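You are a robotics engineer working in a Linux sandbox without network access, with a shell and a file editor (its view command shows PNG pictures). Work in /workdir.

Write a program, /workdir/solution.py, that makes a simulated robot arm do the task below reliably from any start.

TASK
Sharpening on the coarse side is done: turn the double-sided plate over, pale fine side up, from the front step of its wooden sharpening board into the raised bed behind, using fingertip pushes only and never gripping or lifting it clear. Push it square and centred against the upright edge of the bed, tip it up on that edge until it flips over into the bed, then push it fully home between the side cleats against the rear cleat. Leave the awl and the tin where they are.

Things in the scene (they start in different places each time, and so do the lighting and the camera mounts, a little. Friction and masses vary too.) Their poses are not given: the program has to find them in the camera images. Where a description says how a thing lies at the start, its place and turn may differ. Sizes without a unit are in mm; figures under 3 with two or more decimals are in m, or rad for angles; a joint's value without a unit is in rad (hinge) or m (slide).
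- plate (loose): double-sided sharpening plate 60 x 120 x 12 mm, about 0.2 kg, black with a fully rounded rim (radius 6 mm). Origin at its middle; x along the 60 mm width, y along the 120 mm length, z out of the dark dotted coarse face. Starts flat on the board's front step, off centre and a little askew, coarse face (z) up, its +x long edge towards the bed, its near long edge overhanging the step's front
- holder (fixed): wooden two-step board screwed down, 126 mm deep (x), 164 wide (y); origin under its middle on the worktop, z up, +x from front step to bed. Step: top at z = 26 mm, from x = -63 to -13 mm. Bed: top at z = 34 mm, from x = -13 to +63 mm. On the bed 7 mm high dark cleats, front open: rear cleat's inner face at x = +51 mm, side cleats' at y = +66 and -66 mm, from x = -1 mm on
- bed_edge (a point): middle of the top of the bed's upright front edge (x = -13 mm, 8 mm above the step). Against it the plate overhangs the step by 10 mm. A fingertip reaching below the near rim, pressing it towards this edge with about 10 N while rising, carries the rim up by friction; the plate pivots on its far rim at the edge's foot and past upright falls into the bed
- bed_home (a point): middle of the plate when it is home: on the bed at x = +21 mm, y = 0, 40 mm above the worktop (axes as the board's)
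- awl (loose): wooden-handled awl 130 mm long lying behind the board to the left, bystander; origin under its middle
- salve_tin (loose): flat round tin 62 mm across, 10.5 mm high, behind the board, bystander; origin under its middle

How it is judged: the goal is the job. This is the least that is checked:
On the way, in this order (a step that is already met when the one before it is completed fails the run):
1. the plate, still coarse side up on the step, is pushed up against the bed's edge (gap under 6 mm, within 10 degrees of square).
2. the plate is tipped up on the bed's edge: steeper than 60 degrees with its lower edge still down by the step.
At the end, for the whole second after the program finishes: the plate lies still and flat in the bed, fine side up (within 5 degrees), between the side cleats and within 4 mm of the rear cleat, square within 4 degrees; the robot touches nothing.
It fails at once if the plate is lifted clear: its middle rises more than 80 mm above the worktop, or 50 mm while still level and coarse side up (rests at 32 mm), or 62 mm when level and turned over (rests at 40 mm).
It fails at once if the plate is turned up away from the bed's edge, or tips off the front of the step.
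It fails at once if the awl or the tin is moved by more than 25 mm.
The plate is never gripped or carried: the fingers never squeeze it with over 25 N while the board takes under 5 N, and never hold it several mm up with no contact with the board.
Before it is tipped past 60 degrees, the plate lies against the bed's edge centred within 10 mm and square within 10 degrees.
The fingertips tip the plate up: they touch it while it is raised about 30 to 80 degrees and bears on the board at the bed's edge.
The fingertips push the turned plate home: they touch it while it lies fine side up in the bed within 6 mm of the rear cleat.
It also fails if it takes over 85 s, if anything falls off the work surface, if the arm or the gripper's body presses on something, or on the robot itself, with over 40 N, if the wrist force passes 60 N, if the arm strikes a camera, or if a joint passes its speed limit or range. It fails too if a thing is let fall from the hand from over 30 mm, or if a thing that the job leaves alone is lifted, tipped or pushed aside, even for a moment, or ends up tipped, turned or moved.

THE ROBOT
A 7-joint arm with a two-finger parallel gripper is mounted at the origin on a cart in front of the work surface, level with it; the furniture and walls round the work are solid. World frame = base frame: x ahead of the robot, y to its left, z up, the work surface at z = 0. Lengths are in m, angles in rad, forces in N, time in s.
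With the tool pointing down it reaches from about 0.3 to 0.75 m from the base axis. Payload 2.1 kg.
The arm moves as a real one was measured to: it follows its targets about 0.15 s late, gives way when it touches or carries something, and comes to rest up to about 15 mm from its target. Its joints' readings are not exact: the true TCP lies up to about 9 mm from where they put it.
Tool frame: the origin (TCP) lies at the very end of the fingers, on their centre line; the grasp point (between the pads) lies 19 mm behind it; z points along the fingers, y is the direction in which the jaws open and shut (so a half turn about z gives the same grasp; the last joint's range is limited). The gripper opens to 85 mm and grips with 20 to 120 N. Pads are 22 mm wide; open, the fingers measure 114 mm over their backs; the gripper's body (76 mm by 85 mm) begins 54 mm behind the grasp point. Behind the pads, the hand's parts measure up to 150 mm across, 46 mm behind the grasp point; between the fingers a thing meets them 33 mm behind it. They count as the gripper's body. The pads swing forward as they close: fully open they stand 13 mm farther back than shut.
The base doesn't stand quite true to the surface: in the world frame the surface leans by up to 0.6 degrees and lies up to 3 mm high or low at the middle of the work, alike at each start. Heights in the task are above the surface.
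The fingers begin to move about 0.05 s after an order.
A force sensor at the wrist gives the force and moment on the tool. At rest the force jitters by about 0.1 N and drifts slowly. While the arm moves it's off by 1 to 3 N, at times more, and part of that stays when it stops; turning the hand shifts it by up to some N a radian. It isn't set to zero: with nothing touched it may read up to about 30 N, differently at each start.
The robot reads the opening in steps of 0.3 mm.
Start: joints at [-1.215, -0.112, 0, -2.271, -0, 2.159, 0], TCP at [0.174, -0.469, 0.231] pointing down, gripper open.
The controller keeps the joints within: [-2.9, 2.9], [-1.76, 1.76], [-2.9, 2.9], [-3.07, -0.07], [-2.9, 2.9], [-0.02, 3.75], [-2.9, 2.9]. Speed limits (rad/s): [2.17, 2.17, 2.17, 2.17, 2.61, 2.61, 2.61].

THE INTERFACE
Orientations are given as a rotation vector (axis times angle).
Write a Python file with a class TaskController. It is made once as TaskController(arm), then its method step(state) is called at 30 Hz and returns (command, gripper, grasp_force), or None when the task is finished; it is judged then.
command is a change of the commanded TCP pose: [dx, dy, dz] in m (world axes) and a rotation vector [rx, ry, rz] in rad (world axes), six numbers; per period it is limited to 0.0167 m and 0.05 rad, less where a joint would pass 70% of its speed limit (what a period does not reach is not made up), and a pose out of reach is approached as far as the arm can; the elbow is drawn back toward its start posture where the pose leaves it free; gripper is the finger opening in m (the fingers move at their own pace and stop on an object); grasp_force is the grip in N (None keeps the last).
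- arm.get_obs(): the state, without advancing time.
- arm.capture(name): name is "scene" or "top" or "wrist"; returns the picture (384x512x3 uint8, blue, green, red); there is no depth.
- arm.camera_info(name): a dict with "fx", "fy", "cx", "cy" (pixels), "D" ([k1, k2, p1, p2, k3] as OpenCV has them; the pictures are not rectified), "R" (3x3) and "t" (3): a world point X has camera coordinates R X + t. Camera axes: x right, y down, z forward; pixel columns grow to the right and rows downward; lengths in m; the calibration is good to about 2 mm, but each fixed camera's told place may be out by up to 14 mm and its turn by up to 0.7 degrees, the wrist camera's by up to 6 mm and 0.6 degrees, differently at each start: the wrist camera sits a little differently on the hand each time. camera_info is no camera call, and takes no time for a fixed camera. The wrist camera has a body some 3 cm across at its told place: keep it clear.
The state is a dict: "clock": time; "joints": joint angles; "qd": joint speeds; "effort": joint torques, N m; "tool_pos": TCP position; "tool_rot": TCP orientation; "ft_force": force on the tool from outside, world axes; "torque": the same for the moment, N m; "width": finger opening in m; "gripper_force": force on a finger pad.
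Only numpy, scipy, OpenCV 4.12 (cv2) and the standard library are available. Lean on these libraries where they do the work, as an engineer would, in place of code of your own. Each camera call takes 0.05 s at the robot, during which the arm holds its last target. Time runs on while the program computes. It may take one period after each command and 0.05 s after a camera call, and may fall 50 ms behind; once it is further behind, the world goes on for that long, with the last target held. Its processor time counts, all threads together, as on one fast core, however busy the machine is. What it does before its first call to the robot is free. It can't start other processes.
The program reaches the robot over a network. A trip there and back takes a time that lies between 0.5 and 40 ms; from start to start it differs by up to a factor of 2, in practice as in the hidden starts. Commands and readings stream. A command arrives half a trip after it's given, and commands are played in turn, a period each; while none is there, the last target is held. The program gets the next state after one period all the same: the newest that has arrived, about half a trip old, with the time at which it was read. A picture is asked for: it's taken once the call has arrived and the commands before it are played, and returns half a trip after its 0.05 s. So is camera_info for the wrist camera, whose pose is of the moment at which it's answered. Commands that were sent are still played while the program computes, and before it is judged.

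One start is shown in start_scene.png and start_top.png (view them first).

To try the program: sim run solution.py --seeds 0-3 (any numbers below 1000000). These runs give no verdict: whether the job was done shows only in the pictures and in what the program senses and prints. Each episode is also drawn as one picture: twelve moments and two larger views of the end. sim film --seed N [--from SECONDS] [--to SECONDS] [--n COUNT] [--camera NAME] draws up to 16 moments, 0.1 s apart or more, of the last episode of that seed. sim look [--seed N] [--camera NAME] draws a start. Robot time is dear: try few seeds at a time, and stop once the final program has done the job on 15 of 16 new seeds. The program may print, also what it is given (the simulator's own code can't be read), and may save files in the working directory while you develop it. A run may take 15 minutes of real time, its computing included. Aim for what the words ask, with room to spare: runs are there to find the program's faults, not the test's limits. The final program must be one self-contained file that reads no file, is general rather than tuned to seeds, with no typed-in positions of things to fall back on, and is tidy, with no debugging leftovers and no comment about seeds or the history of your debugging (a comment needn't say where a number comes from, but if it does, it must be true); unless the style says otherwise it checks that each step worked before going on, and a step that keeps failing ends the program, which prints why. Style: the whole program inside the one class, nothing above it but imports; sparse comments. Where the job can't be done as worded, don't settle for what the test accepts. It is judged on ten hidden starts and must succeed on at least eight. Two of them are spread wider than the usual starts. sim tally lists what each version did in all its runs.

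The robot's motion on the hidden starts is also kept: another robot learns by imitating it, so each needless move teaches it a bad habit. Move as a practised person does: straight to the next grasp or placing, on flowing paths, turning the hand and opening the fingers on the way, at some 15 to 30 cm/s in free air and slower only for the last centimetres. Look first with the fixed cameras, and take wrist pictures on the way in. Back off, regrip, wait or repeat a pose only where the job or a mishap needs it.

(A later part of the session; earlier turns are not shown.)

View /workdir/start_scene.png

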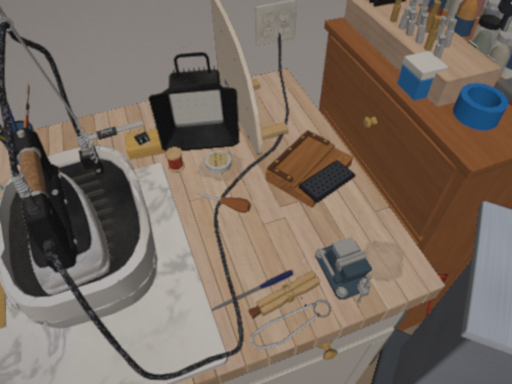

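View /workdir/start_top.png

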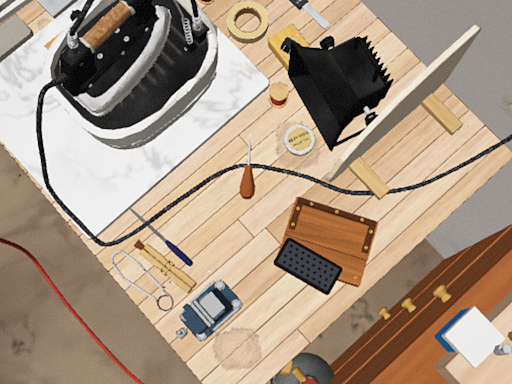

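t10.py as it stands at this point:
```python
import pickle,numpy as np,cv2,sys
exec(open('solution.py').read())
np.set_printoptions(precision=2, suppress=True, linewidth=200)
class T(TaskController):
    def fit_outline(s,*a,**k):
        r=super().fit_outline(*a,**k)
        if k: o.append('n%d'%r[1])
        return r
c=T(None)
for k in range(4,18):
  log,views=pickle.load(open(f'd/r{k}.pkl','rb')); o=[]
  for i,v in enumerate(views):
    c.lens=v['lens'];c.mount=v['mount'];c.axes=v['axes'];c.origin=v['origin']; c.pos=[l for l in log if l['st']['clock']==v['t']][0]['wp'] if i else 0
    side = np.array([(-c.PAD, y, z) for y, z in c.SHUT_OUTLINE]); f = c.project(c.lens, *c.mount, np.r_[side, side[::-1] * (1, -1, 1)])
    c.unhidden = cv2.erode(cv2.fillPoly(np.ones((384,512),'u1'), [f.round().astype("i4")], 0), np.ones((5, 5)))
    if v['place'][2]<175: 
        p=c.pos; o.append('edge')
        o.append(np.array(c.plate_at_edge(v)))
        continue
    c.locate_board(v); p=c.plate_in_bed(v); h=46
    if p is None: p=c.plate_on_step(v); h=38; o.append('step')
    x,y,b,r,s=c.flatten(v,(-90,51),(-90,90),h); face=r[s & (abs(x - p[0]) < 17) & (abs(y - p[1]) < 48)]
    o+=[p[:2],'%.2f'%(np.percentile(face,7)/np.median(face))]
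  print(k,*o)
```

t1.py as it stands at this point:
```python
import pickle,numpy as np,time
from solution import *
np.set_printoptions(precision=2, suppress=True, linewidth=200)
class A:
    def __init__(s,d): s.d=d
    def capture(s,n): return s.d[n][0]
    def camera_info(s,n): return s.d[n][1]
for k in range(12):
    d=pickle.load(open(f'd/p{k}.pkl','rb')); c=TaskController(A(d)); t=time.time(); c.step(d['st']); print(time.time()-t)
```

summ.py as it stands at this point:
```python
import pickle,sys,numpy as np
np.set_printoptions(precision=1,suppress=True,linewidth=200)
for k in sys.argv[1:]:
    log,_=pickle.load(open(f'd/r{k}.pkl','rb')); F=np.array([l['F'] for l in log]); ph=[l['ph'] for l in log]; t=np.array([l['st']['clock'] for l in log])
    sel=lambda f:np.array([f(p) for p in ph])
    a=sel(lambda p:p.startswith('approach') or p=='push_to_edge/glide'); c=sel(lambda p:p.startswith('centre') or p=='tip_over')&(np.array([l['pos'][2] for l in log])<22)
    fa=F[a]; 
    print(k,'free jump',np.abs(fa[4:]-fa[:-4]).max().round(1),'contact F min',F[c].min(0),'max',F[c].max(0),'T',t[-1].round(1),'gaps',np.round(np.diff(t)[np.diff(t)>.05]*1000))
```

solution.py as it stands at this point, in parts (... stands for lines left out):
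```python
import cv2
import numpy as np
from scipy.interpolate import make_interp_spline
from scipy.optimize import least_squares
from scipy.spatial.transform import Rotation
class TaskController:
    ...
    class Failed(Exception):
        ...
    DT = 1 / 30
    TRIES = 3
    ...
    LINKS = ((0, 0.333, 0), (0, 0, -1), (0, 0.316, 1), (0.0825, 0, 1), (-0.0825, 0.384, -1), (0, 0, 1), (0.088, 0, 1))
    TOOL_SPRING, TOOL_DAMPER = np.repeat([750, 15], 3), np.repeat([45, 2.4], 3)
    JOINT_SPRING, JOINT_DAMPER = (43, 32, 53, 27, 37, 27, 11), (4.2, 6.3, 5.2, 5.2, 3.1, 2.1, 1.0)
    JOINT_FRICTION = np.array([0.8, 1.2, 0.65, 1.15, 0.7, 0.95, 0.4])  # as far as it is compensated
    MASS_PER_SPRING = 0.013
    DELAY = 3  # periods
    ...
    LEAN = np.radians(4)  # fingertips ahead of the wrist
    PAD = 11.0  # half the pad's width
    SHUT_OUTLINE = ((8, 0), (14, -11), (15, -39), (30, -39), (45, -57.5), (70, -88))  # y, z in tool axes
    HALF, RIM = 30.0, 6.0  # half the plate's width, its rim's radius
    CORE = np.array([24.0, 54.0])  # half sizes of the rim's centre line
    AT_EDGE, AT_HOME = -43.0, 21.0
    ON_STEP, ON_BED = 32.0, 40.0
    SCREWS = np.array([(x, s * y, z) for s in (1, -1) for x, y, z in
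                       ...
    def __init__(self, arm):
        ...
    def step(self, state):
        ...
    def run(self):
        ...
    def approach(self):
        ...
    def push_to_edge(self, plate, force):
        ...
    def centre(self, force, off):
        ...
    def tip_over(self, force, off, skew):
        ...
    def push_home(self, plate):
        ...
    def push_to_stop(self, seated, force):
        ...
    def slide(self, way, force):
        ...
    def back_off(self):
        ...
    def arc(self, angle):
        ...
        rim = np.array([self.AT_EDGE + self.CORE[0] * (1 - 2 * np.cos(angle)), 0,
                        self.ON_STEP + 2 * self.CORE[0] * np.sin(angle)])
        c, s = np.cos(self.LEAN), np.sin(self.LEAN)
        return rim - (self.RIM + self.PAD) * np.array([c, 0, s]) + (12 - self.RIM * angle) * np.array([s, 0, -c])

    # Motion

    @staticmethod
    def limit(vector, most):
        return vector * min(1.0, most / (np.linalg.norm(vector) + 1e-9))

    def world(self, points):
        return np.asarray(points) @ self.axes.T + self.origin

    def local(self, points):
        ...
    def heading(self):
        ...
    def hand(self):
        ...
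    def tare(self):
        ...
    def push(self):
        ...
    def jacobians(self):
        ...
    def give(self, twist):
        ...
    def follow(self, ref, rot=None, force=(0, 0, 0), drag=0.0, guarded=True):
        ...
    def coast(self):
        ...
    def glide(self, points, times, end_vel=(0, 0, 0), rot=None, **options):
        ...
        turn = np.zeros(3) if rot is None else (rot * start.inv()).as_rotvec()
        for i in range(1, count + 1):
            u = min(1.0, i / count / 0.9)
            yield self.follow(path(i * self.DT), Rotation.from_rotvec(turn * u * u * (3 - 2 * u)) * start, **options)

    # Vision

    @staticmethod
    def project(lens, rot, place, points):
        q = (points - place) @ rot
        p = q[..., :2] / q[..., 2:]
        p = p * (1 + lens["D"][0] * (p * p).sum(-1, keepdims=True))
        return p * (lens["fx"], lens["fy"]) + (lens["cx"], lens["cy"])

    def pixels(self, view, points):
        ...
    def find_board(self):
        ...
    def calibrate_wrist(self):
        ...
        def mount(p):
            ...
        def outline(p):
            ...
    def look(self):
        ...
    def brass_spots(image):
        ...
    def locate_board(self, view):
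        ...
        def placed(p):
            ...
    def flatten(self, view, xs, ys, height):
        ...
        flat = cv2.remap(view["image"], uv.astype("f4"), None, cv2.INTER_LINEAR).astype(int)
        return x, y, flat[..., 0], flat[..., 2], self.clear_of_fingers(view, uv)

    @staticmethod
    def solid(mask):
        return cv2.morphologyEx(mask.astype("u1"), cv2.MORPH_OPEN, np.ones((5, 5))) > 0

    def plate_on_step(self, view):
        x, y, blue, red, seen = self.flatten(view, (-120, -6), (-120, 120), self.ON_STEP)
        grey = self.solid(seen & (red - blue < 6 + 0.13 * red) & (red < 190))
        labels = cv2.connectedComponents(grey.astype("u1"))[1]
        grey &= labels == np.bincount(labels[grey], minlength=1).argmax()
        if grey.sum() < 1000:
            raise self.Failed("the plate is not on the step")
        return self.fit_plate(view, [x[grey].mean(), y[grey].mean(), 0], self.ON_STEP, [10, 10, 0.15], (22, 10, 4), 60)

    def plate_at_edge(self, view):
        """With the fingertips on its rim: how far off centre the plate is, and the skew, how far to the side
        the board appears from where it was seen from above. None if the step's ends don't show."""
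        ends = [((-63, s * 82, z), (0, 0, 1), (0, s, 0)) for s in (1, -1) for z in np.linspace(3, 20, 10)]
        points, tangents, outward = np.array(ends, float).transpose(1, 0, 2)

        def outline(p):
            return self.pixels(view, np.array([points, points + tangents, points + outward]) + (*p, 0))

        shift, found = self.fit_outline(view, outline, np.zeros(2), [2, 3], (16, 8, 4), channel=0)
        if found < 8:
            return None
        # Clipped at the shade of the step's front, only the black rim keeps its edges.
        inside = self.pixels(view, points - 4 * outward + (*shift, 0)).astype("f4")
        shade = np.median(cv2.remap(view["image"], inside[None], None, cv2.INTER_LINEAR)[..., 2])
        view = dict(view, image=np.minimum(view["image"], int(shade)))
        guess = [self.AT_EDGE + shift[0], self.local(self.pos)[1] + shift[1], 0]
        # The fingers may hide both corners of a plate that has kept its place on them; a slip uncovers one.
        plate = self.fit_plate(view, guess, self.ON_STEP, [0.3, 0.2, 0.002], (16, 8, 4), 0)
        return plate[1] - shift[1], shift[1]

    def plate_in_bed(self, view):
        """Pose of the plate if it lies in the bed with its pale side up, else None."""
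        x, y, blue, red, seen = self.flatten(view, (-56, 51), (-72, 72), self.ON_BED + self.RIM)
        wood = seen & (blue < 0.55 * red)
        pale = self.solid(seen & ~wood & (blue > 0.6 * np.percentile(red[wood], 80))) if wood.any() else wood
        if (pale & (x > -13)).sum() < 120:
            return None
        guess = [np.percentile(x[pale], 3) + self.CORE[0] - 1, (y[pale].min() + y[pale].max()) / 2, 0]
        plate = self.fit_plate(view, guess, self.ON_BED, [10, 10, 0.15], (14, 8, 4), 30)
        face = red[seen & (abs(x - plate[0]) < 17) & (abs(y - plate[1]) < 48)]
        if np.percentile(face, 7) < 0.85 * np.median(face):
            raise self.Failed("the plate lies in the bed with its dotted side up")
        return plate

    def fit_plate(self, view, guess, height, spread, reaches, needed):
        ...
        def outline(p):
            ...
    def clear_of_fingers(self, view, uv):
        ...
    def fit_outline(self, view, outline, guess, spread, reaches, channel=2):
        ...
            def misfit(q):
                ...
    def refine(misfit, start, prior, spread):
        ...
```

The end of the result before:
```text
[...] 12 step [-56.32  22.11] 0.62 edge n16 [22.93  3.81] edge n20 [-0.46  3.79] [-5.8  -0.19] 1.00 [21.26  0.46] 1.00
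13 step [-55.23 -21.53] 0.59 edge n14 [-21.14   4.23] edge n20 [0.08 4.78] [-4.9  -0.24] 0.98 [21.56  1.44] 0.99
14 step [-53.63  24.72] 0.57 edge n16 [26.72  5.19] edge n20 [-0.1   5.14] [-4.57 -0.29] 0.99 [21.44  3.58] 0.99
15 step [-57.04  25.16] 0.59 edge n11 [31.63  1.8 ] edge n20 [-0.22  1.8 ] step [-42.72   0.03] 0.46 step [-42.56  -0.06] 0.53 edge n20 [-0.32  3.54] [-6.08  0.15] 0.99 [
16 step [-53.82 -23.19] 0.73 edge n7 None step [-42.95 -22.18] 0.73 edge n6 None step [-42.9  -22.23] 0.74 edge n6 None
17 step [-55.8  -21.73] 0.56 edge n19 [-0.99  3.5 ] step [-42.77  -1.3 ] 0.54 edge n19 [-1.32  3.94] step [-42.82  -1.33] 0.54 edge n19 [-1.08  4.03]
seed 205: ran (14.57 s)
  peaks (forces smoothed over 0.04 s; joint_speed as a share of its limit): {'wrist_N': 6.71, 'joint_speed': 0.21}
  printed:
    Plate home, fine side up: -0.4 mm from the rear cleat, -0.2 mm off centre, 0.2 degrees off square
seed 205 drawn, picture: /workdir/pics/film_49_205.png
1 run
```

```bash
cd /workdir; cat > t11.py <<'E'
import pickle,numpy as np,cv2,sys,collections
exec(open('solution.py').read())
np.set_printoptions(precision=1, suppress=True, linewidth=200)
P={'same':(1,1,1,0),'dark':(.7,.7,.7,0),'bright':(1.25,1.25,1.25,0),'warm':(.88,1,1.1,0),'cool':(1.12,1,.9,0),'haze':(.9,.9,.9,18),'green':(.95,1.07,.97,0)}
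ph=lambda im,p:np.clip(im*np.array(p[:3])+p[3],0,255).astype('u1')
class A:
    def __init__(s,d,p): s.d=d;s.p=p
    def capture(s,n): return ph(s.d[n][0],s.p)
    def camera_info(s,n): return s.d[n][1]
base={}
def rec(key,name,f):
    try: r=np.array(f(),float)
    except Exception as e: print(name,key,'FAIL',repr(e)); return
    if name=='same': base[key]=r
    elif key in base:
        if r.shape!=base[key].shape or np.abs(np.nan_to_num(r-base[key])).max()>(1.5 if key[0]!='top' else 9): print(name,key,r,base[key])
for name,p in P.items():
  for k in range(12):
    d=pickle.load(open(f'd/p{k}.pkl','rb')); c=TaskController(A(d,p)); st=d['st']; c.state=st; c.pos=st['tool_pos']*1000; c.rot=Rotation.from_rotvec(st['tool_rot'])
    rec(('top',k),name,lambda:(c.find_board(),np.r_[c.origin,c.heading()*100])[1]); rec(('cal',k),name,lambda:(c.calibrate_wrist(),c.mount[1])[1])
  for k in (4,5,6,7,8,9,10,11,14,15,16,17):
    log,views=pickle.load(open(f'd/r{k}.pkl','rb'))
    for i,v in enumerate(views):
      v['image']=ph(v['image'],p)
      c.lens=v['lens'];c.mount=v['mount'];c.axes=v['axes'];c.origin=v['origin']; c.pos=[l for l in log if l['st']['clock']==v['t']][0]['wp'] if i else 0
      side = np.array([(-c.PAD, y, z) for y, z in c.SHUT_OUTLINE]); f = c.project(c.lens, *c.mount, np.r_[side, side[::-1] * (1, -1, 1)])
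      c.unhidden = cv2.erode(cv2.fillPoly(np.ones((384,512),'u1'), [f.round().astype("i4")], 0), np.ones((5, 5)))
      def g():
        if v['place'][2]<175: return c.plate_at_edge(v) or [0]
        c.locate_board(v); q=c.plate_in_bed(v)
        return np.r_[c.origin,c.plate_on_step(v) if q is None else q]
      rec(('w',k,i),name,g)
E
python3 t11.py
```

```text
warm ('top', 3) [522.   4.   0.   0.] [522.    0.    0.   10.5]
warm ('w', 5, 0) FAIL Failed('the plate is not on the step')
warm ('w', 11, 0) FAIL Failed('the plate is not on the step')
warm ('w', 16, 0) FAIL Failed('the plate is not on the step')
warm ('w', 16, 2) FAIL Failed('the plate is not on the step')
warm ('w', 16, 4) FAIL Failed('the plate is not on the step')
```

```bash
cd /workdir; python3 - <<'E'
s=open('solution.py').read()
i=s.index('    @staticmethod\n    def solid'); j=s.index('    def plate_at_edge(')
s=s[:i]+'''    def plate_on_step(self, view):
        x, y, blue, red, seen = self.flatten(view, (-110, 10), (-120, 120), self.ON_STEP)
        wood = seen & (blue < 0.55 * red)
        dim = red < 0.8 * np.percentile(red[wood], 80) if wood.any() else wood
        grey = seen & ~wood & (dim | (red - blue < 0.13 * red) & (red < 190))
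        cover = cv2.blur(grey.astype("f4"), (31, 61), borderType=cv2.BORDER_CONSTANT)
        if cover.max() < 0.6:
            raise self.Failed("the plate is not on the step")
        best = cover > cover.max() - 0.03
        return self.fit_plate(view, [x[best].mean(), y[best].mean(), 0], self.ON_STEP, [10, 10, 0.15], (22, 10, 4), 60)

'''+s[j:]
a='''        pale = self.solid(seen & ~wood & (blue > 0.6 * np.percentile(red[wood], 80))) if wood.any() else wood
'''
assert a in s
s=s.replace(a,'''        pale = seen & ~wood & (blue > 0.6 * np.percentile(red[wood], 80)) if wood.any() else wood
        pale = cv2.morphologyEx(pale.astype("u1"), cv2.MORPH_OPEN, np.ones((5, 5))) > 0
''')
open('solution.py','w').write(s)
E
python3 t11.py; python3 t10.py | cut -c1-40; awk 'length>120' solution.py; sed -n '175,500p' solution.py
```

```text
warm ('top', 3) [522.   4.   0.   0.] [522.    0.    0.   10.5]
4 step [-57.27  -3.89] 0.62 edge n20 [0.
5 step [-54.96  -6.22] 0.65 edge n20 [-1
6 step [-57.64  -6.76] 0.59 edge n20 [-0
7 step [-52.96   7.95] 0.66 edge n20 [12
8 step [-53.36  -6.25] 0.63 edge n20 [-2
9 step [-56.32  22.12] 0.62 edge n16 [22
10 step [-55.24 -21.53] 0.59 edge n14 [-
11 step [-54.38  24.74] 0.78 edge n16 [2
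12 step [-56.32  22.12] 0.62 edge n16 [2
13 step [-55.24 -21.53] 0.59 edge n14 [-
14 step [-53.62  24.71] 0.57 edge n16 [2
15 step [-57.05  25.17] 0.59 edge n11 [3
16 step [-53.82 -23.19] 0.73 edge n7 Non
17 step [-55.8  -21.73] 0.56 edge n19 [-
        sideways = self.axes[:, 1]
        goal = self.ref + (way + (self.pos - self.ref) @ sideways) * sideways
        yield from self.glide([goal], [0.5 + abs(way) / 35], force=(force, 0, 0), drag=0.35 * force * np.sign(way))
        for _ in range(self.DELAY):
            yield self.follow(goal, force=(force, 0, 0))

    def back_off(self):
        self.ref, self.trail = self.pos, []
        self.vel, self.acc, self.trim = np.zeros((3, 3))
        here = self.local(self.pos)
        yield from self.glide(self.world([here + [-14, 0, 12], [-55, 0, 200]]), [0.7, 2.1], guarded=False)

    def arc(self, angle):
        """TCP place, in board axes, that rolls with the near rim as the plate rises by angle."""
        rim = np.array([self.AT_EDGE + self.CORE[0] * (1 - 2 * np.cos(angle)), 0,
                        self.ON_STEP + 2 * self.CORE[0] * np.sin(angle)])
        c, s = np.cos(self.LEAN), np.sin(self.LEAN)
        return rim - (self.RIM + self.PAD) * np.array([c, 0, s]) + (12 - self.RIM * angle) * np.array([s, 0, -c])

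    # Motion

    @staticmethod
    def limit(vector, most):
        return vector * min(1.0, most / (np.linalg.norm(vector) + 1e-9))

    def world(self, points):
        return np.asarray(points) @ self.axes.T + self.origin

    def local(self, points):
        return (points - self.origin) @ self.axes

    def heading(self):
        return np.arctan2(self.axes[1, 0], self.axes[0, 0])

    def hand(self):
        return Rotation.from_euler("xyz", [np.pi, -self.LEAN, self.heading()])

    def tare(self):
        self.bias = np.mean(self.forces, axis=0)

    def push(self):
        """Force of the fingertips on what they touch, in board axes."""
        return (self.bias - self.state["ft_force"]) @ self.axes

    def jacobians(self):
        """Jacobians of the TCP and of the flange, in metres."""
        rot, place, axes, places = np.eye(3), np.zeros(3), [], []
        for (a, d, twist), q in zip(self.LINKS, self.state["joints"]):
            rot = rot @ cv2.Rodrigues(np.array([twist * np.pi / 2, 0, 0]))[0]
            place = place + rot @ (a, 0, d)
            rot = rot @ cv2.Rodrigues(np.array([0, 0, q]))[0]
            axes.append(rot[:, 2])
            places.append(place)
        return [np.c_[np.cross(axes, place + reach * axes[-1] - places), axes].T for reach in (0.2804, 0.107)]

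    def give(self, twist):
        """How far the soft arm trails its target, through damping, joint friction and the load."""
        tool, flange = self.jacobians()
        qd = np.array(self.state["qd"])
        qd = qd + np.linalg.pinv(tool) @ (twist - tool @ qd)
        self.rubbing = np.clip(self.rubbing + qd * self.DT / 0.001, -1, 1)
        spring = flange.T * self.TOOL_SPRING @ flange + np.diag(self.JOINT_SPRING)
        damper = flange.T * self.TOOL_DAMPER @ flange + np.diag(self.JOINT_DAMPER)
        return tool @ np.linalg.solve(spring, damper @ qd + self.JOINT_FRICTION * self.rubbing + self.load @ tool[:3])

    def follow(self, ref, rot=None, force=(0, 0, 0), drag=0.0, guarded=True):
        """One period of tracking; along a given force (board axes) that force is held instead of the place."""
        if guarded and np.linalg.norm(self.push()) > 20:
            raise self.Failed("the hand met an unexpected force")
        rot = self.ref_rot if rot is None else rot
        vel, spin = (ref - self.ref) / self.DT, (rot * self.ref_rot.inv()).as_rotvec() / self.DT
        self.acc = self.acc + 0.6 * (self.limit((vel - self.vel) / self.DT, 700) - self.acc)
        self.load = self.load + 0.4 * (self.axes @ np.add(force, (0, drag, 0)) - self.load)
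        self.ref, self.ref_rot, self.vel = ref, rot, vel
        self.trail = [*self.trail[-self.DELAY:], (ref, self.load)]
        due, load = self.trail[0]
        error = due - self.pos
        size = np.linalg.norm(force)
        if size:
            way = self.axes @ force / size
            lack = (load - self.axes @ self.push()) @ way
            error = error + min(1, size / 3) * (lack - error @ way) * way
            # Bearing down on the overhanging rim would lever the far rim up.
            error[2] += max(0, load[2] - 1 - self.push()[2])
            self.rubbing *= 0.75
        error = self.limit(error, 5.0)
        gain = np.interp(np.linalg.norm(vel), [60, 160], [2.0, 0.5])
        self.trim = self.limit(self.trim + gain * self.DT * error, 12.0)
        give = self.give(np.r_[vel / 1000, spin])
        return (ref + 1000 * give[:3] + self.MASS_PER_SPRING * self.acc + self.trim + 0.4 * error,
                Rotation.from_rotvec(give[3:]) * rot)

    def coast(self):
        return self.follow(self.ref + self.vel * self.DT)

    def glide(self, points, times, end_vel=(0, 0, 0), rot=None, **options):
        """Smooth path through world points, ending at a velocity given in board axes."""
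        count = max(2, round(times[-1] / self.DT))
        times = np.r_[0, times] * count * self.DT / times[-1]
        ends = [[(1, vel), (2, np.zeros(3))] for vel in (self.vel, self.axes @ end_vel)]
        path = make_interp_spline(times, [self.ref, *points], k=5, bc_type=ends)
        start = self.ref_rot
        turn = np.zeros(3) if rot is None else (rot * start.inv()).as_rotvec()
        for i in range(1, count + 1):
            u = min(1.0, i / count / 0.9)
            yield self.follow(path(i * self.DT), Rotation.from_rotvec(turn * u * u * (3 - 2 * u)) * start, **options)

    # Vision

    @staticmethod
    def project(lens, rot, place, points):
        q = (points - place) @ rot
        p = q[..., :2] / q[..., 2:]
        p = p * (1 + lens["D"][0] * (p * p).sum(-1, keepdims=True))
        return p * (lens["fx"], lens["fy"]) + (lens["cx"], lens["cy"])

    def pixels(self, view, points):
        """Wrist picture pixels of points given in board axes."""
        return self.project(self.lens, view["rot"], view["place"], self.world(points))

    def find_board(self):
        """Rough pose from the top camera: brown wood with the grey plate over its front."""
        image, info = self.arm.capture("top"), self.arm.camera_info("top")
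        rot = np.array(info["R"]).T
        cell = 4.0
        x, y = np.meshgrid(np.arange(250, 850, cell), np.arange(-400, 400, cell))
        uv = self.project(info, rot, -1000 * rot @ info["t"], np.dstack([x, y, np.full_like(x, 34)]))
        flat = cv2.remap(cv2.blur(image, (2, 2)), uv.astype("f4"), None, cv2.INTER_LINEAR, borderValue=(255,) * 3)
        hsv = cv2.cvtColor(flat, cv2.COLOR_BGR2HSV)
        wood = cv2.inRange(hsv, (3, 125, 45), (19, 255, 255)).astype("f4") / 255
        grey = (cv2.inRange(hsv, (0, 0, 0), (180, 80, 170)) | (hsv[..., 2] < 45)).astype(bool).astype("f4")
        u, v = np.meshgrid(*[np.arange(-30, 31) * cell] * 2)
        best = (-np.inf,)
        for yaw in np.radians(np.arange(-75, 76, 3)):
            a, b = u * np.cos(yaw) + v * np.sin(yaw), abs(v * np.cos(yaw) - u * np.sin(yaw))
            bed = (a > -13) & (a < 63) & (b < 82)
            around = (abs(a) < 79) & (b < 98) & ~((abs(a) < 63) & (b < 82))
            plate = (abs(a + 52) < 18) & (b < 30)
            score = (cv2.matchTemplate(wood, (bed / bed.sum() - around / around.sum()).astype("f4"), cv2.TM_CCORR)
                     + cv2.matchTemplate(grey, (0.5 * plate / plate.sum()).astype("f4"), cv2.TM_CCORR))
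            _, peak, _, (col, row) = cv2.minMaxLoc(score)
            best = max(best, (peak, yaw, x[row + 30, col + 30], y[row + 30, col + 30]))
        if best[0] < 0.9:
            raise self.Failed("the board with the plate on it is not in the top picture")
        self.axes, self.origin = Rotation.from_euler("z", best[1]).as_matrix(), np.array([best[2], best[3], 0.0])

    def calibrate_wrist(self):
        """Corrects the wrist camera's mount from the outline of the open pads."""
        image = self.arm.capture("wrist")
        self.lens = self.arm.camera_info("wrist")
        rot = np.array(self.lens["R"]).T
        place = self.rot.apply(-1000 * rot @ self.lens["t"] - self.pos, inverse=True)
        rot = self.rot.as_matrix().T @ rot
        half = self.state["width"] * 500
        inner = [((x, s * half, -13), (1, 0, 0), (0, -s, 0)) for s in (1, -1) for x in np.linspace(-8, 6, 10)]
        ends = [((-self.PAD, s * (half + y), -13), (0, 1, 0), (0, 0, 1))
                for s in (1, -1) for y in np.linspace(1.5, 5, 5)]
        points, tangents, outward = np.array(inner + ends, float).transpose(1, 0, 2)

        def mount(p):
            return rot @ cv2.Rodrigues(np.array([0, 0, p[3]]))[0], place + p[:3]

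        def outline(p):
            return self.project(self.lens, *mount(p), np.array([points, points + tangents, points + outward]))

        self.unhidden = np.ones(image.shape[:2], "u1")
        view = {"image": image, "shut": False}
        fit, found = self.fit_outline(view, outline, np.zeros(4), [4, 4, 4, 0.005], (22, 22, 8, 4))
        if found < 16:
            raise self.Failed("the fingertips are not in the wrist picture")
        self.mount = mount(fit)
        side = np.array([(-self.PAD, y, z) for y, z in self.SHUT_OUTLINE])
        fingers = self.project(self.lens, *self.mount, np.r_[side, side[::-1] * (1, -1, 1)])
        self.unhidden = cv2.erode(cv2.fillPoly(self.unhidden, [fingers.round().astype("i4")], 0), np.ones((5, 5)))

    def look(self):
        """A wrist picture with the camera's pose at the start of the 0.05 s that it takes."""
        before = self.arm.get_obs()
        image = self.arm.capture("wrist")
        after = self.arm.get_obs()
        u = np.clip(1 - 0.05 / max(after["clock"] - before["clock"], 1e-3), 0, 1)
        pos = 1000 * ((1 - u) * np.array(before["tool_pos"]) + u * np.array(after["tool_pos"]))
        rot = Rotation.from_rotvec([before["tool_rot"], after["tool_rot"]]).mean([1 - u, u]).as_matrix()
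        return {"image": image, "rot": rot @ self.mount[0], "place": pos + rot @ self.mount[1],
                "shut": not self.opening}

    @staticmethod
    def brass_spots(image):
        b, g, r = cv2.split(cv2.GaussianBlur(image, (0, 0), 0.8).astype("f4"))
        yellow = cv2.morphologyEx((g - b) / (r + 20), cv2.MORPH_CLOSE, np.ones((5, 5)))
        wood = yellow[(b < 0.5 * r) & (r > 90)]
        brass = (yellow > (np.median(wood) if wood.size else 0.28) + 0.055) & (r > 60)
        brass = cv2.morphologyEx(brass.astype("u1"), cv2.MORPH_CLOSE, np.ones((5, 5)))
        _, _, stats, centres = cv2.connectedComponentsWithStats(brass)
        width, height, area = stats[:, 2:].T
        return centres[(area > 14) & (area < 500) & (np.maximum(width, height) < 1.6 * np.minimum(width, height))]

    def locate_board(self, view):
        """Fine pose from the brass screws."""
        seen = self.brass_spots(view["image"])
        guess = self.pixels(view, self.SCREWS)
        shifts = (seen[:, None] - guess).reshape(-1, 2)
        shifts = shifts[np.linalg.norm(shifts, axis=1) < 70]
        if not len(shifts):
            raise self.Failed("the board's screws are not in the wrist picture")
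        gaps = np.linalg.norm(guess[None, :, None] + shifts[:, None, None] - seen, axis=3)
        gaps = gaps[np.minimum(gaps.min(2), 15).sum(1).argmin()]
        level = Rotation.from_euler("z", self.heading()).as_matrix()

        def placed(p):
            screws = self.SCREWS @ (cv2.Rodrigues(p[3:])[0] @ level).T + self.origin + p[:3]
            return self.project(self.lens, view["rot"], view["place"], screws)

        spread, p = np.array([20, 20, 8, 0.015, 0.015, 0.05]), np.zeros(6)
        for near in (15, 4, 2):
            used, match = gaps.min(1) < near, seen[gaps.argmin(1)]
            if used.sum() < 3:
                raise self.Failed("too few of the board's screws are in the wrist picture")
            p = self.refine(lambda q: (placed(q) - match)[used].ravel(), p, np.zeros(6), spread)
            gaps = np.linalg.norm(placed(p)[:, None] - seen, axis=2)
        self.axes, self.origin = cv2.Rodrigues(p[3:])[0] @ level, self.origin + p[:3]

    def flatten(self, view, xs, ys, height):
        """The picture resampled at 2 mm on a level plane over the board: x, y, blue, red and what is in sight."""
        x, y = np.meshgrid(np.arange(*xs, 2.0), np.arange(*ys, 2.0))
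        uv = self.pixels(view, np.dstack([x, y, np.full_like(x, height)]))
        flat = cv2.remap(view["image"], uv.astype("f4"), None, cv2.INTER_LINEAR).astype(int)
        return x, y, flat[..., 0], flat[..., 2], self.clear_of_fingers(view, uv)

    def plate_on_step(self, view):
        x, y, blue, red, seen = self.flatten(view, (-110, 10), (-120, 120), self.ON_STEP)
        wood = seen & (blue < 0.55 * red)
        dim = red < 0.8 * np.percentile(red[wood], 80) if wood.any() else wood
        grey = seen & ~wood & (dim | (red - blue < 0.13 * red) & (red < 190))
        cover = cv2.blur(grey.astype("f4"), (31, 61), borderType=cv2.BORDER_CONSTANT)
        if cover.max() < 0.6:
            raise self.Failed("the plate is not on the step")
        best = cover > cover.max() - 0.03
        return self.fit_plate(view, [x[best].mean(), y[best].mean(), 0], self.ON_STEP, [10, 10, 0.15], (22, 10, 4), 60)

    def plate_at_edge(self, view):
        """With the fingertips on its rim: how far off centre the plate is, and the skew, how far to the side
        the board appears from where it was seen from above. None if the step's ends don't show."""
        ends = [((-63, s * 82, z), (0, 0, 1), (0, s, 0)) for s in (1, -1) for z in np.linspace(3, 20, 10)]
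        points, tangents, outward = np.array(ends, float).transpose(1, 0, 2)

        def outline(p):
            return self.pixels(view, np.array([points, points + tangents, points + outward]) + (*p, 0))

        shift, found = self.fit_outline(view, outline, np.zeros(2), [2, 3], (16, 8, 4), channel=0)
        if found < 8:
            return None
        # Clipped at the shade of the step's front, only the black rim keeps its edges.
        inside = self.pixels(view, points - 4 * outward + (*shift, 0)).astype("f4")
        shade = np.median(cv2.remap(view["image"], inside[None], None, cv2.INTER_LINEAR)[..., 2])
        view = dict(view, image=np.minimum(view["image"], int(shade)))
        guess = [self.AT_EDGE + shift[0], self.local(self.pos)[1] + shift[1], 0]
        # The fingers may hide both corners of a plate that has kept its place on them; a slip uncovers one.
        plate = self.fit_plate(view, guess, self.ON_STEP, [0.3, 0.2, 0.002], (16, 8, 4), 0)
        return plate[1] - shift[1], shift[1]

    def plate_in_bed(self, view):
        """Pose of the plate if it lies in the bed with its pale side up, else None."""
        x, y, blue, red, seen = self.flatten(view, (-56, 51), (-72, 72), self.ON_BED + self.RIM)
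        wood = seen & (blue < 0.55 * red)
        pale = seen & ~wood & (blue > 0.6 * np.percentile(red[wood], 80)) if wood.any() else wood
        pale = cv2.morphologyEx(pale.astype("u1"), cv2.MORPH_OPEN, np.ones((5, 5))) > 0
        if (pale & (x > -13)).sum() < 120:
            return None
        guess = [np.percentile(x[pale], 3) + self.CORE[0] - 1, (y[pale].min() + y[pale].max()) / 2, 0]
        plate = self.fit_plate(view, guess, self.ON_BED, [10, 10, 0.15], (14, 8, 4), 30)
        face = red[seen & (abs(x - plate[0]) < 17) & (abs(y - plate[1]) < 48)]
        if np.percentile(face, 7) < 0.85 * np.median(face):
            raise self.Failed("the plate lies in the bed with its dotted side up")
        return plate

    def fit_plate(self, view, guess, height, spread, reaches, needed):
        """Refines the plate's pose (x, y, yaw) on the outline of its black rim."""
        a, b = self.CORE
        rim = [((s * a, t, 0), (s, 0, 0)) for s in (1, -1) for t in np.linspace(-b, b, 24)]
        rim += [((t, s * b, 0), (0, s, 0)) for s in (1, -1) for t in np.linspace(-a, a, 16)]
        rim += [((-a, s * b, 0), (-np.cos(t), s * np.sin(t), 0)) for s in (1, -1) for t in np.linspace(0.4, 1.4, 8)]
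        rim = np.array(rim, float).transpose(1, 0, 2)
        eye = self.local(view["place"])

        def outline(p):
            line, outward = rim @ cv2.Rodrigues(np.array([0, 0, p[2]], float))[0].T
            line = line + (p[0], p[1], height)
            tangents = np.cross((0, 0, 1), outward)
            side = np.cross(line - eye, tangents)
            side /= np.linalg.norm(side, axis=1)[:, None]
            points = line + self.RIM * side
            return self.pixels(view, np.array([points, points + tangents, points + side]))

        fit, found = self.fit_outline(view, outline, np.array(guess, float), spread, reaches)
        if found < needed:
            raise self.Failed("the plate's rim is not where it should be in the wrist picture")
        return fit

    def clear_of_fingers(self, view, uv):
        mask = self.unhidden if view["shut"] else np.ones_like(self.unhidden)
        return cv2.remap(mask, uv.reshape(1, -1, 2).astype("f4"), None, cv2.INTER_NEAREST).reshape(uv.shape[:-1]) > 0

    def fit_outline(self, view, outline, guess, spread, reaches, channel=2):
        """Fits a dark shape's edges; outline gives edge pixels, pixels along the edge and pixels outside it."""
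        level = cv2.GaussianBlur(view["image"][..., channel].astype("f4"), (0, 0), 0.7)
        p = guess
        for reach in reaches:
            uv, along, outside = outline(p)
            normal = (along - uv)[:, ::-1] * (1, -1)
            normal *= (np.sign((normal * (outside - uv)).sum(1)) / np.linalg.norm(normal, axis=1))[:, None]
            steps = np.arange(-reach, reach + 0.1, 0.5)
            profile = cv2.remap(level, (uv[:, None] + steps[:, None] * normal[:, None]).astype("f4"), None,
                                cv2.INTER_LINEAR, borderMode=cv2.BORDER_REPLICATE)
            contrast = np.log((profile[:, 2:] + 25) / (profile[:, :-2] + 25))
            weight = np.maximum(profile[:, 2:] - profile[:, :-2], 1e-6)
            weight *= abs(np.arange(len(steps) - 2) - contrast.argmax(1)[:, None]) <= 4
            edge = uv + (weight @ steps[1:-1] / weight.sum(1))[:, None] * normal
            used = (contrast.max(1) > 0.12) & self.clear_of_fingers(view, edge)

            def misfit(q):
                return ((outline(q)[0] - edge) * normal).sum(1)[used]

            p = self.refine(misfit, p, guess, np.array(spread, float))
        return p, int((abs(misfit(p)) < 2).sum())
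```

```bash
cd /workdir; python3 - <<'E'
s=open('solution.py').read()
a='''cv2.inRange(hsv, (3, 125, 45), (19, 255, 255)).astype("f4") / 255'''
assert a in s
s=s.replace(a,'''(cv2.inRange(hsv, (3, 0, 45), (21, 255, 255)) / 255 * np.interp(hsv[..., 1], [105, 165], [0, 1]))
        wood = wood.astype("f4")''').replace('''wood = (cv2.inRange(hsv, (3, 0, 45), (21, 255, 255)) / 255 * np.interp(hsv[..., 1], [105, 165], [0, 1]))
        wood = wood.astype("f4")''','''orange = cv2.inRange(hsv, (3, 0, 45), (21, 255, 255)) > 0
        wood = (orange * np.interp(hsv[..., 1], [105, 165], [0, 1])).astype("f4")''')
s=s.replace("if best[0] < 0.9:","if best[0] < 0.75:")
open('solution.py','w').write(s)
E
python3 t11.py; echo offline done; sim run solution.py --seeds 300-307 | grep -v drawn
```

```text
offline done
seed 300: ran (14.87 s)
  peaks (forces smoothed over 0.04 s; joint_speed as a share of its limit): {'wrist_N': 7.04, 'joint_speed': 0.25}
  printed:
    Plate home, fine side up: -0.1 mm from the rear cleat, 1.3 mm off centre, -0.0 degrees off square
seed 301: ran (14.51 s)
  peaks (forces smoothed over 0.04 s; joint_speed as a share of its limit): {'wrist_N': 7.94, 'joint_speed': 0.23}
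  printed:
    Plate home, fine side up: -0.1 mm from the rear cleat, 1.0 mm off centre, 0.1 degrees off square
seed 302: ran (14.62 s)
  peaks (forces smoothed over 0.04 s; joint_speed as a share of its limit): {'wrist_N': 8.36, 'joint_speed': 0.23}
  printed:
    Plate home, fine side up: -0.1 mm from the rear cleat, 0.6 mm off centre, -0.1 degrees off square
seed 303: ran (14.7 s)
  peaks (forces smoothed over 0.04 s; joint_speed as a share of its limit): {'wrist_N': 6.2, 'joint_speed': 0.23}
  printed:
    Plate home, fine side up: -0.4 mm from the rear cleat, 0.5 mm off centre, -0.0 degrees off square
seed 304: ran (14.94 s)
  peaks (forces smoothed over 0.04 s; joint_speed as a share of its limit): {'wrist_N': 7.25, 'joint_speed': 0.23}
  printed:
    Plate home, fine side up: -0.3 mm from the rear cleat, 0.8 mm off centre, 0.0 degrees off square
seed 305: ran (14.67 s)
  peaks (forces smoothed over 0.04 s; joint_speed as a share of its limit): {'wrist_N': 7.34, 'joint_speed': 0.24}
  printed:
    Plate home, fine side up: -0.1 mm from the rear cleat, 0.7 mm off centre, -0.1 degrees off square
seed 306: ran (14.86 s)
  peaks (forces smoothed over 0.04 s; joint_speed as a share of its limit): {'wrist_N': 7.54, 'joint_speed': 0.24}
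  printed:
    Plate home, fine side up: -0.5 mm from the rear cleat, 0.9 mm off centre, 0.1 degrees off square
seed 307: ran (14.82 s)
  peaks (forces smoothed over 0.04 s; joint_speed as a share of its limit): {'wrist_N': 6.3, 'joint_speed': 0.26}
  printed:
    Plate home, fine side up: -0.3 mm from the rear cleat, 0.5 mm off centre, 0.0 degrees off square
8 run
```

```bash
cd /workdir; sim run solution.py --seeds 308-315 | grep -v drawn; python3 - <<'E'
import cv2,glob,numpy as np
o=[]
for s in range(300,316):
    im=cv2.imread(sorted(glob.glob(f'pics/film_*_{s}.png'))[-1]); o.append(cv2.resize(im[675:,:600],(480,360)))
cv2.imwrite('d/z.png',np.vstack([np.hstack(o[i:i+4]) for i in range(0,16,4)]))
E
sim film --seed 312 --from 6.6 --to 9.6 --n 16; sim tally
```

View /workdir/d/z.png

```text
seed 308: ran (14.81 s)
  peaks (forces smoothed over 0.04 s; joint_speed as a share of its limit): {'wrist_N': 7.79, 'joint_speed': 0.23}
  printed:
    Plate home, fine side up: -0.2 mm from the rear cleat, 0.6 mm off centre, -0.0 degrees off square
seed 309: ran (14.55 s)
  peaks (forces smoothed over 0.04 s; joint_speed as a share of its limit): {'wrist_N': 6.9, 'joint_speed': 0.22}
  printed:
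    Plate home, fine side up: -0.3 mm from the rear cleat, 1.0 mm off centre, 0.3 degrees off square
seed 310: ran (14.52 s)
  peaks (forces smoothed over 0.04 s; joint_speed as a share of its limit): {'wrist_N': 7.82, 'joint_speed': 0.25}
  printed:
    Plate home, fine side up: -0.5 mm from the rear cleat, 1.1 mm off centre, 0.0 degrees off square
seed 311: ran (14.78 s)
  peaks (forces smoothed over 0.04 s; joint_speed as a share of its limit): {'wrist_N': 6.54, 'joint_speed': 0.25}
  printed:
    Plate home, fine side up: -0.5 mm from the rear cleat, 0.8 mm off centre, 0.0 degrees off square
seed 312: ran (14.54 s)
  peaks (forces smoothed over 0.04 s; joint_speed as a share of its limit): {'wrist_N': 8.69, 'joint_speed': 0.24}
  printed:
    Plate home, fine side up: -0.2 mm from the rear cleat, 1.6 mm off centre, -0.0 degrees off square
seed 313: ran (14.45 s)
  peaks (forces smoothed over 0.04 s; joint_speed as a share of its limit): {'wrist_N': 6.6, 'joint_speed': 0.23}
  printed:
    Plate home, fine side up: -0.4 mm from the rear cleat, 0.2 mm off centre, 0.1 degrees off square
seed 314: ran (14.36 s)
  peaks (forces smoothed over 0.04 s; joint_speed as a share of its limit): {'wrist_N': 8.1, 'joint_speed': 0.23}
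  printed:
    Plate home, fine side up: -0.2 mm from the rear cleat, 0.3 mm off centre, -0.0 degrees off square
seed 315: ran (14.57 s)
  peaks (forces smoothed over 0.04 s; joint_speed as a share of its limit): {'wrist_N': 6.99, 'joint_speed': 0.24}
  printed:
    Plate home, fine side up: -0.2 mm from the rear cleat, 0.7 mm off centre, -0.1 degrees off square
8 run
picture: /workdir/pics/part_2_312.png
versions 1-2: 13 runs
version 3, dev.py: 1 runs, on seeds 0; peak wrist force 28 N, highest fall 4 mm, largest shift of a thing to be left alone 0 mm
version 4, dev.py: 3 runs, on seeds 1-3; peak wrist force 16 N, highest fall 3 mm, largest shift of a thing to be left alone 0 mm
version 5, dev.py: 4 runs, on seeds 3-6; peak wrist force 9 N, highest fall 3 mm, largest shift of a thing to be left alone 0 mm
version 6, dev.py: 4 runs, on seeds 7-10; peak wrist force 10 N, highest fall 3 mm, largest shift of a thing to be left alone 0 mm
version 7, dev.py: 3 runs, on seeds 0,7,10; peak wrist force 8 N, highest fall 3 mm, largest shift of a thing to be left alone 0 mm
version 8, fault.py: 1 runs, on seeds 11; peak wrist force 9 N, highest fall 3 mm, largest shift of a thing to be left alone 0 mm
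version 9, solution.py: 8 runs, on seeds 100-107; peak wrist force 9 N, highest fall 3 mm, largest shift of a thing to be left alone 0 mm
version 10, dev.py: 1 runs, on seeds 103; peak wrist force 9 N, highest fall 0 mm, largest shift of a thing to be left alone 0 mm
version 11, solution.py: 9 runs, on seeds 103,200-207; peak wrist force 8 N, highest fall 3 mm, largest shift of a thing to be left alone 0 mm
version 12, dev.py: 1 runs, on seeds 205; peak wrist force 8 N, highest fall 0 mm, largest shift of a thing to be left alone 0 mm
version 13, solution.py: 1 runs, on seeds 205; peak wrist force 7 N, highest fall 3 mm, largest shift of a thing to be left alone 0 mm
version 14, solution.py as it stands: 16 runs, on seeds 300-315; peak wrist force 9 N, highest fall 3 mm, largest shift of a thing to be left alone 0 mm
```

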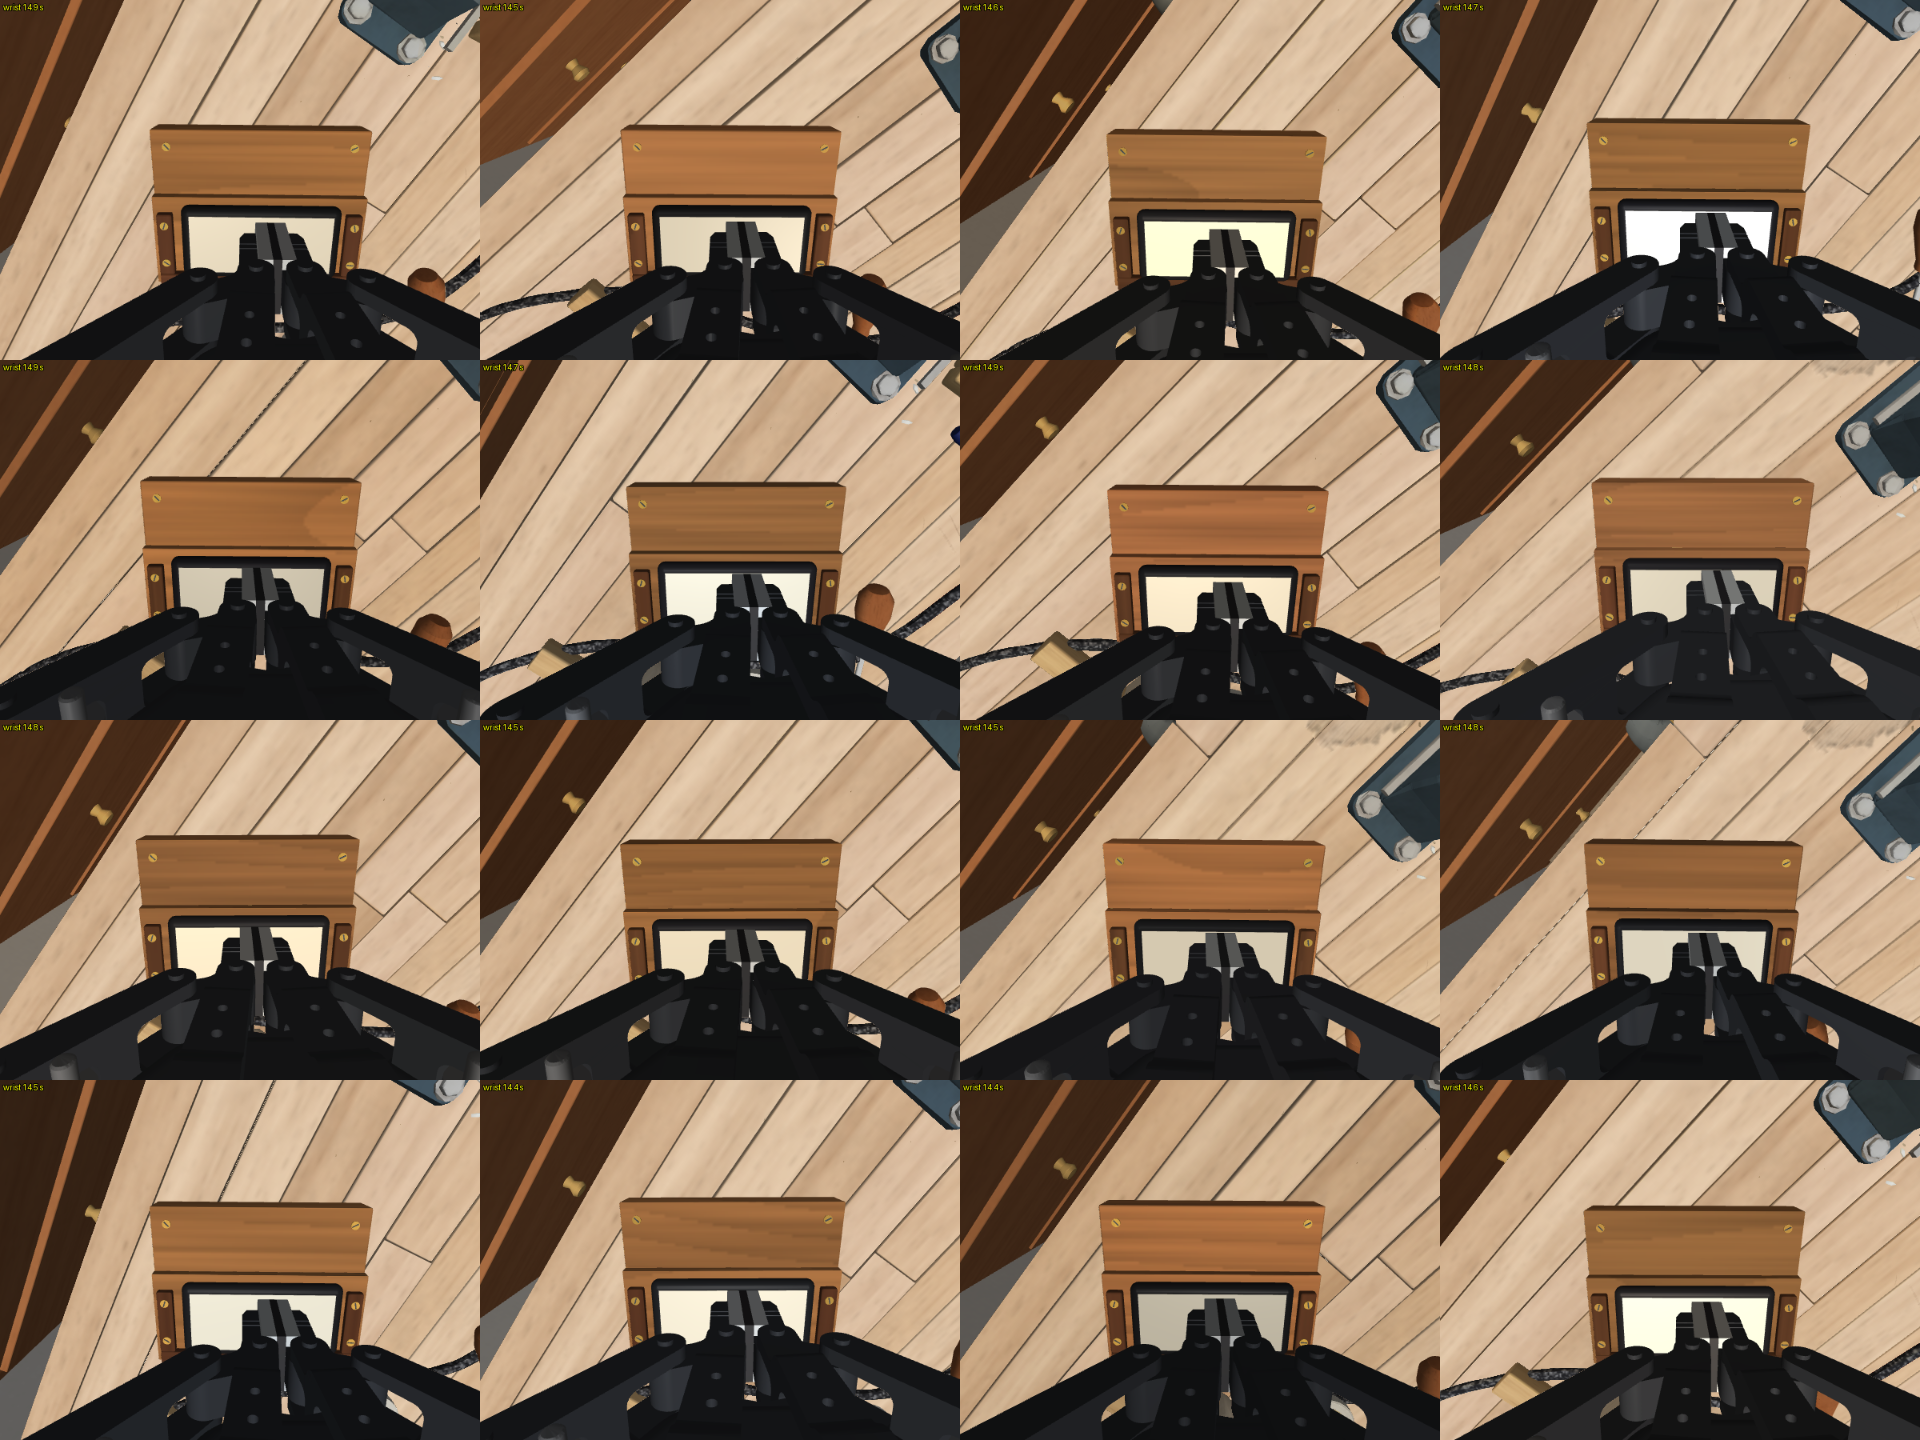

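View /workdir/pics/part_2_312.png

```bash
cd /workdir; grep -n "print\|open(\|seed" solution.py; head -9 solution.py; wc -l solution.py
```

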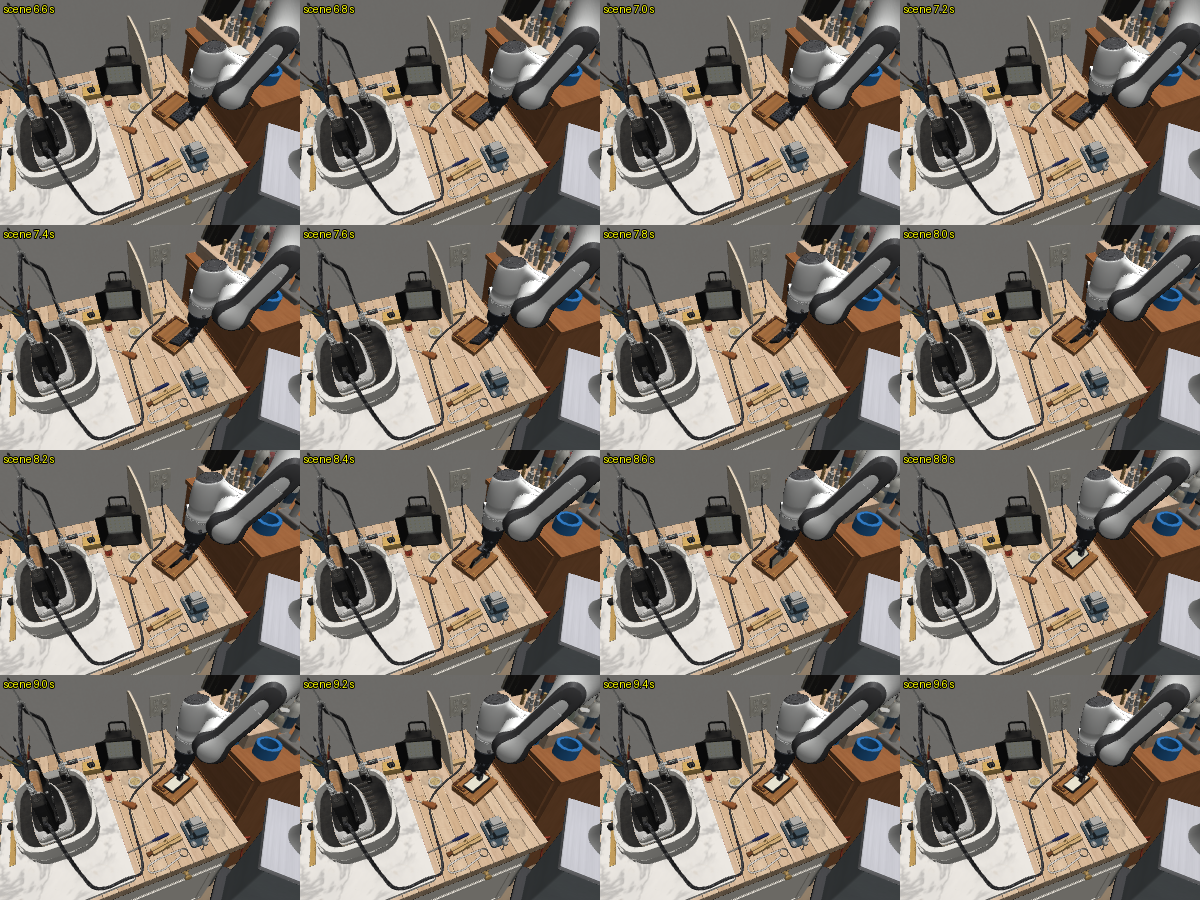

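```text
59:            print("Stopped:", why)
88:                print(f"Try {attempt + 1}: {why}")
159:        print(f"Plate home, fine side up: {self.AT_HOME - plate[0]:.1f} mm from the rear cleat, "
import cv2
import numpy as np
from scipy.interpolate import make_interp_spline
from scipy.optimize import least_squares
from scipy.spatial.transform import Rotation


class TaskController:
    """Turns the sharpening plate over with shut fingertips. Lengths are in mm unless noted."""
510 solution.py
```

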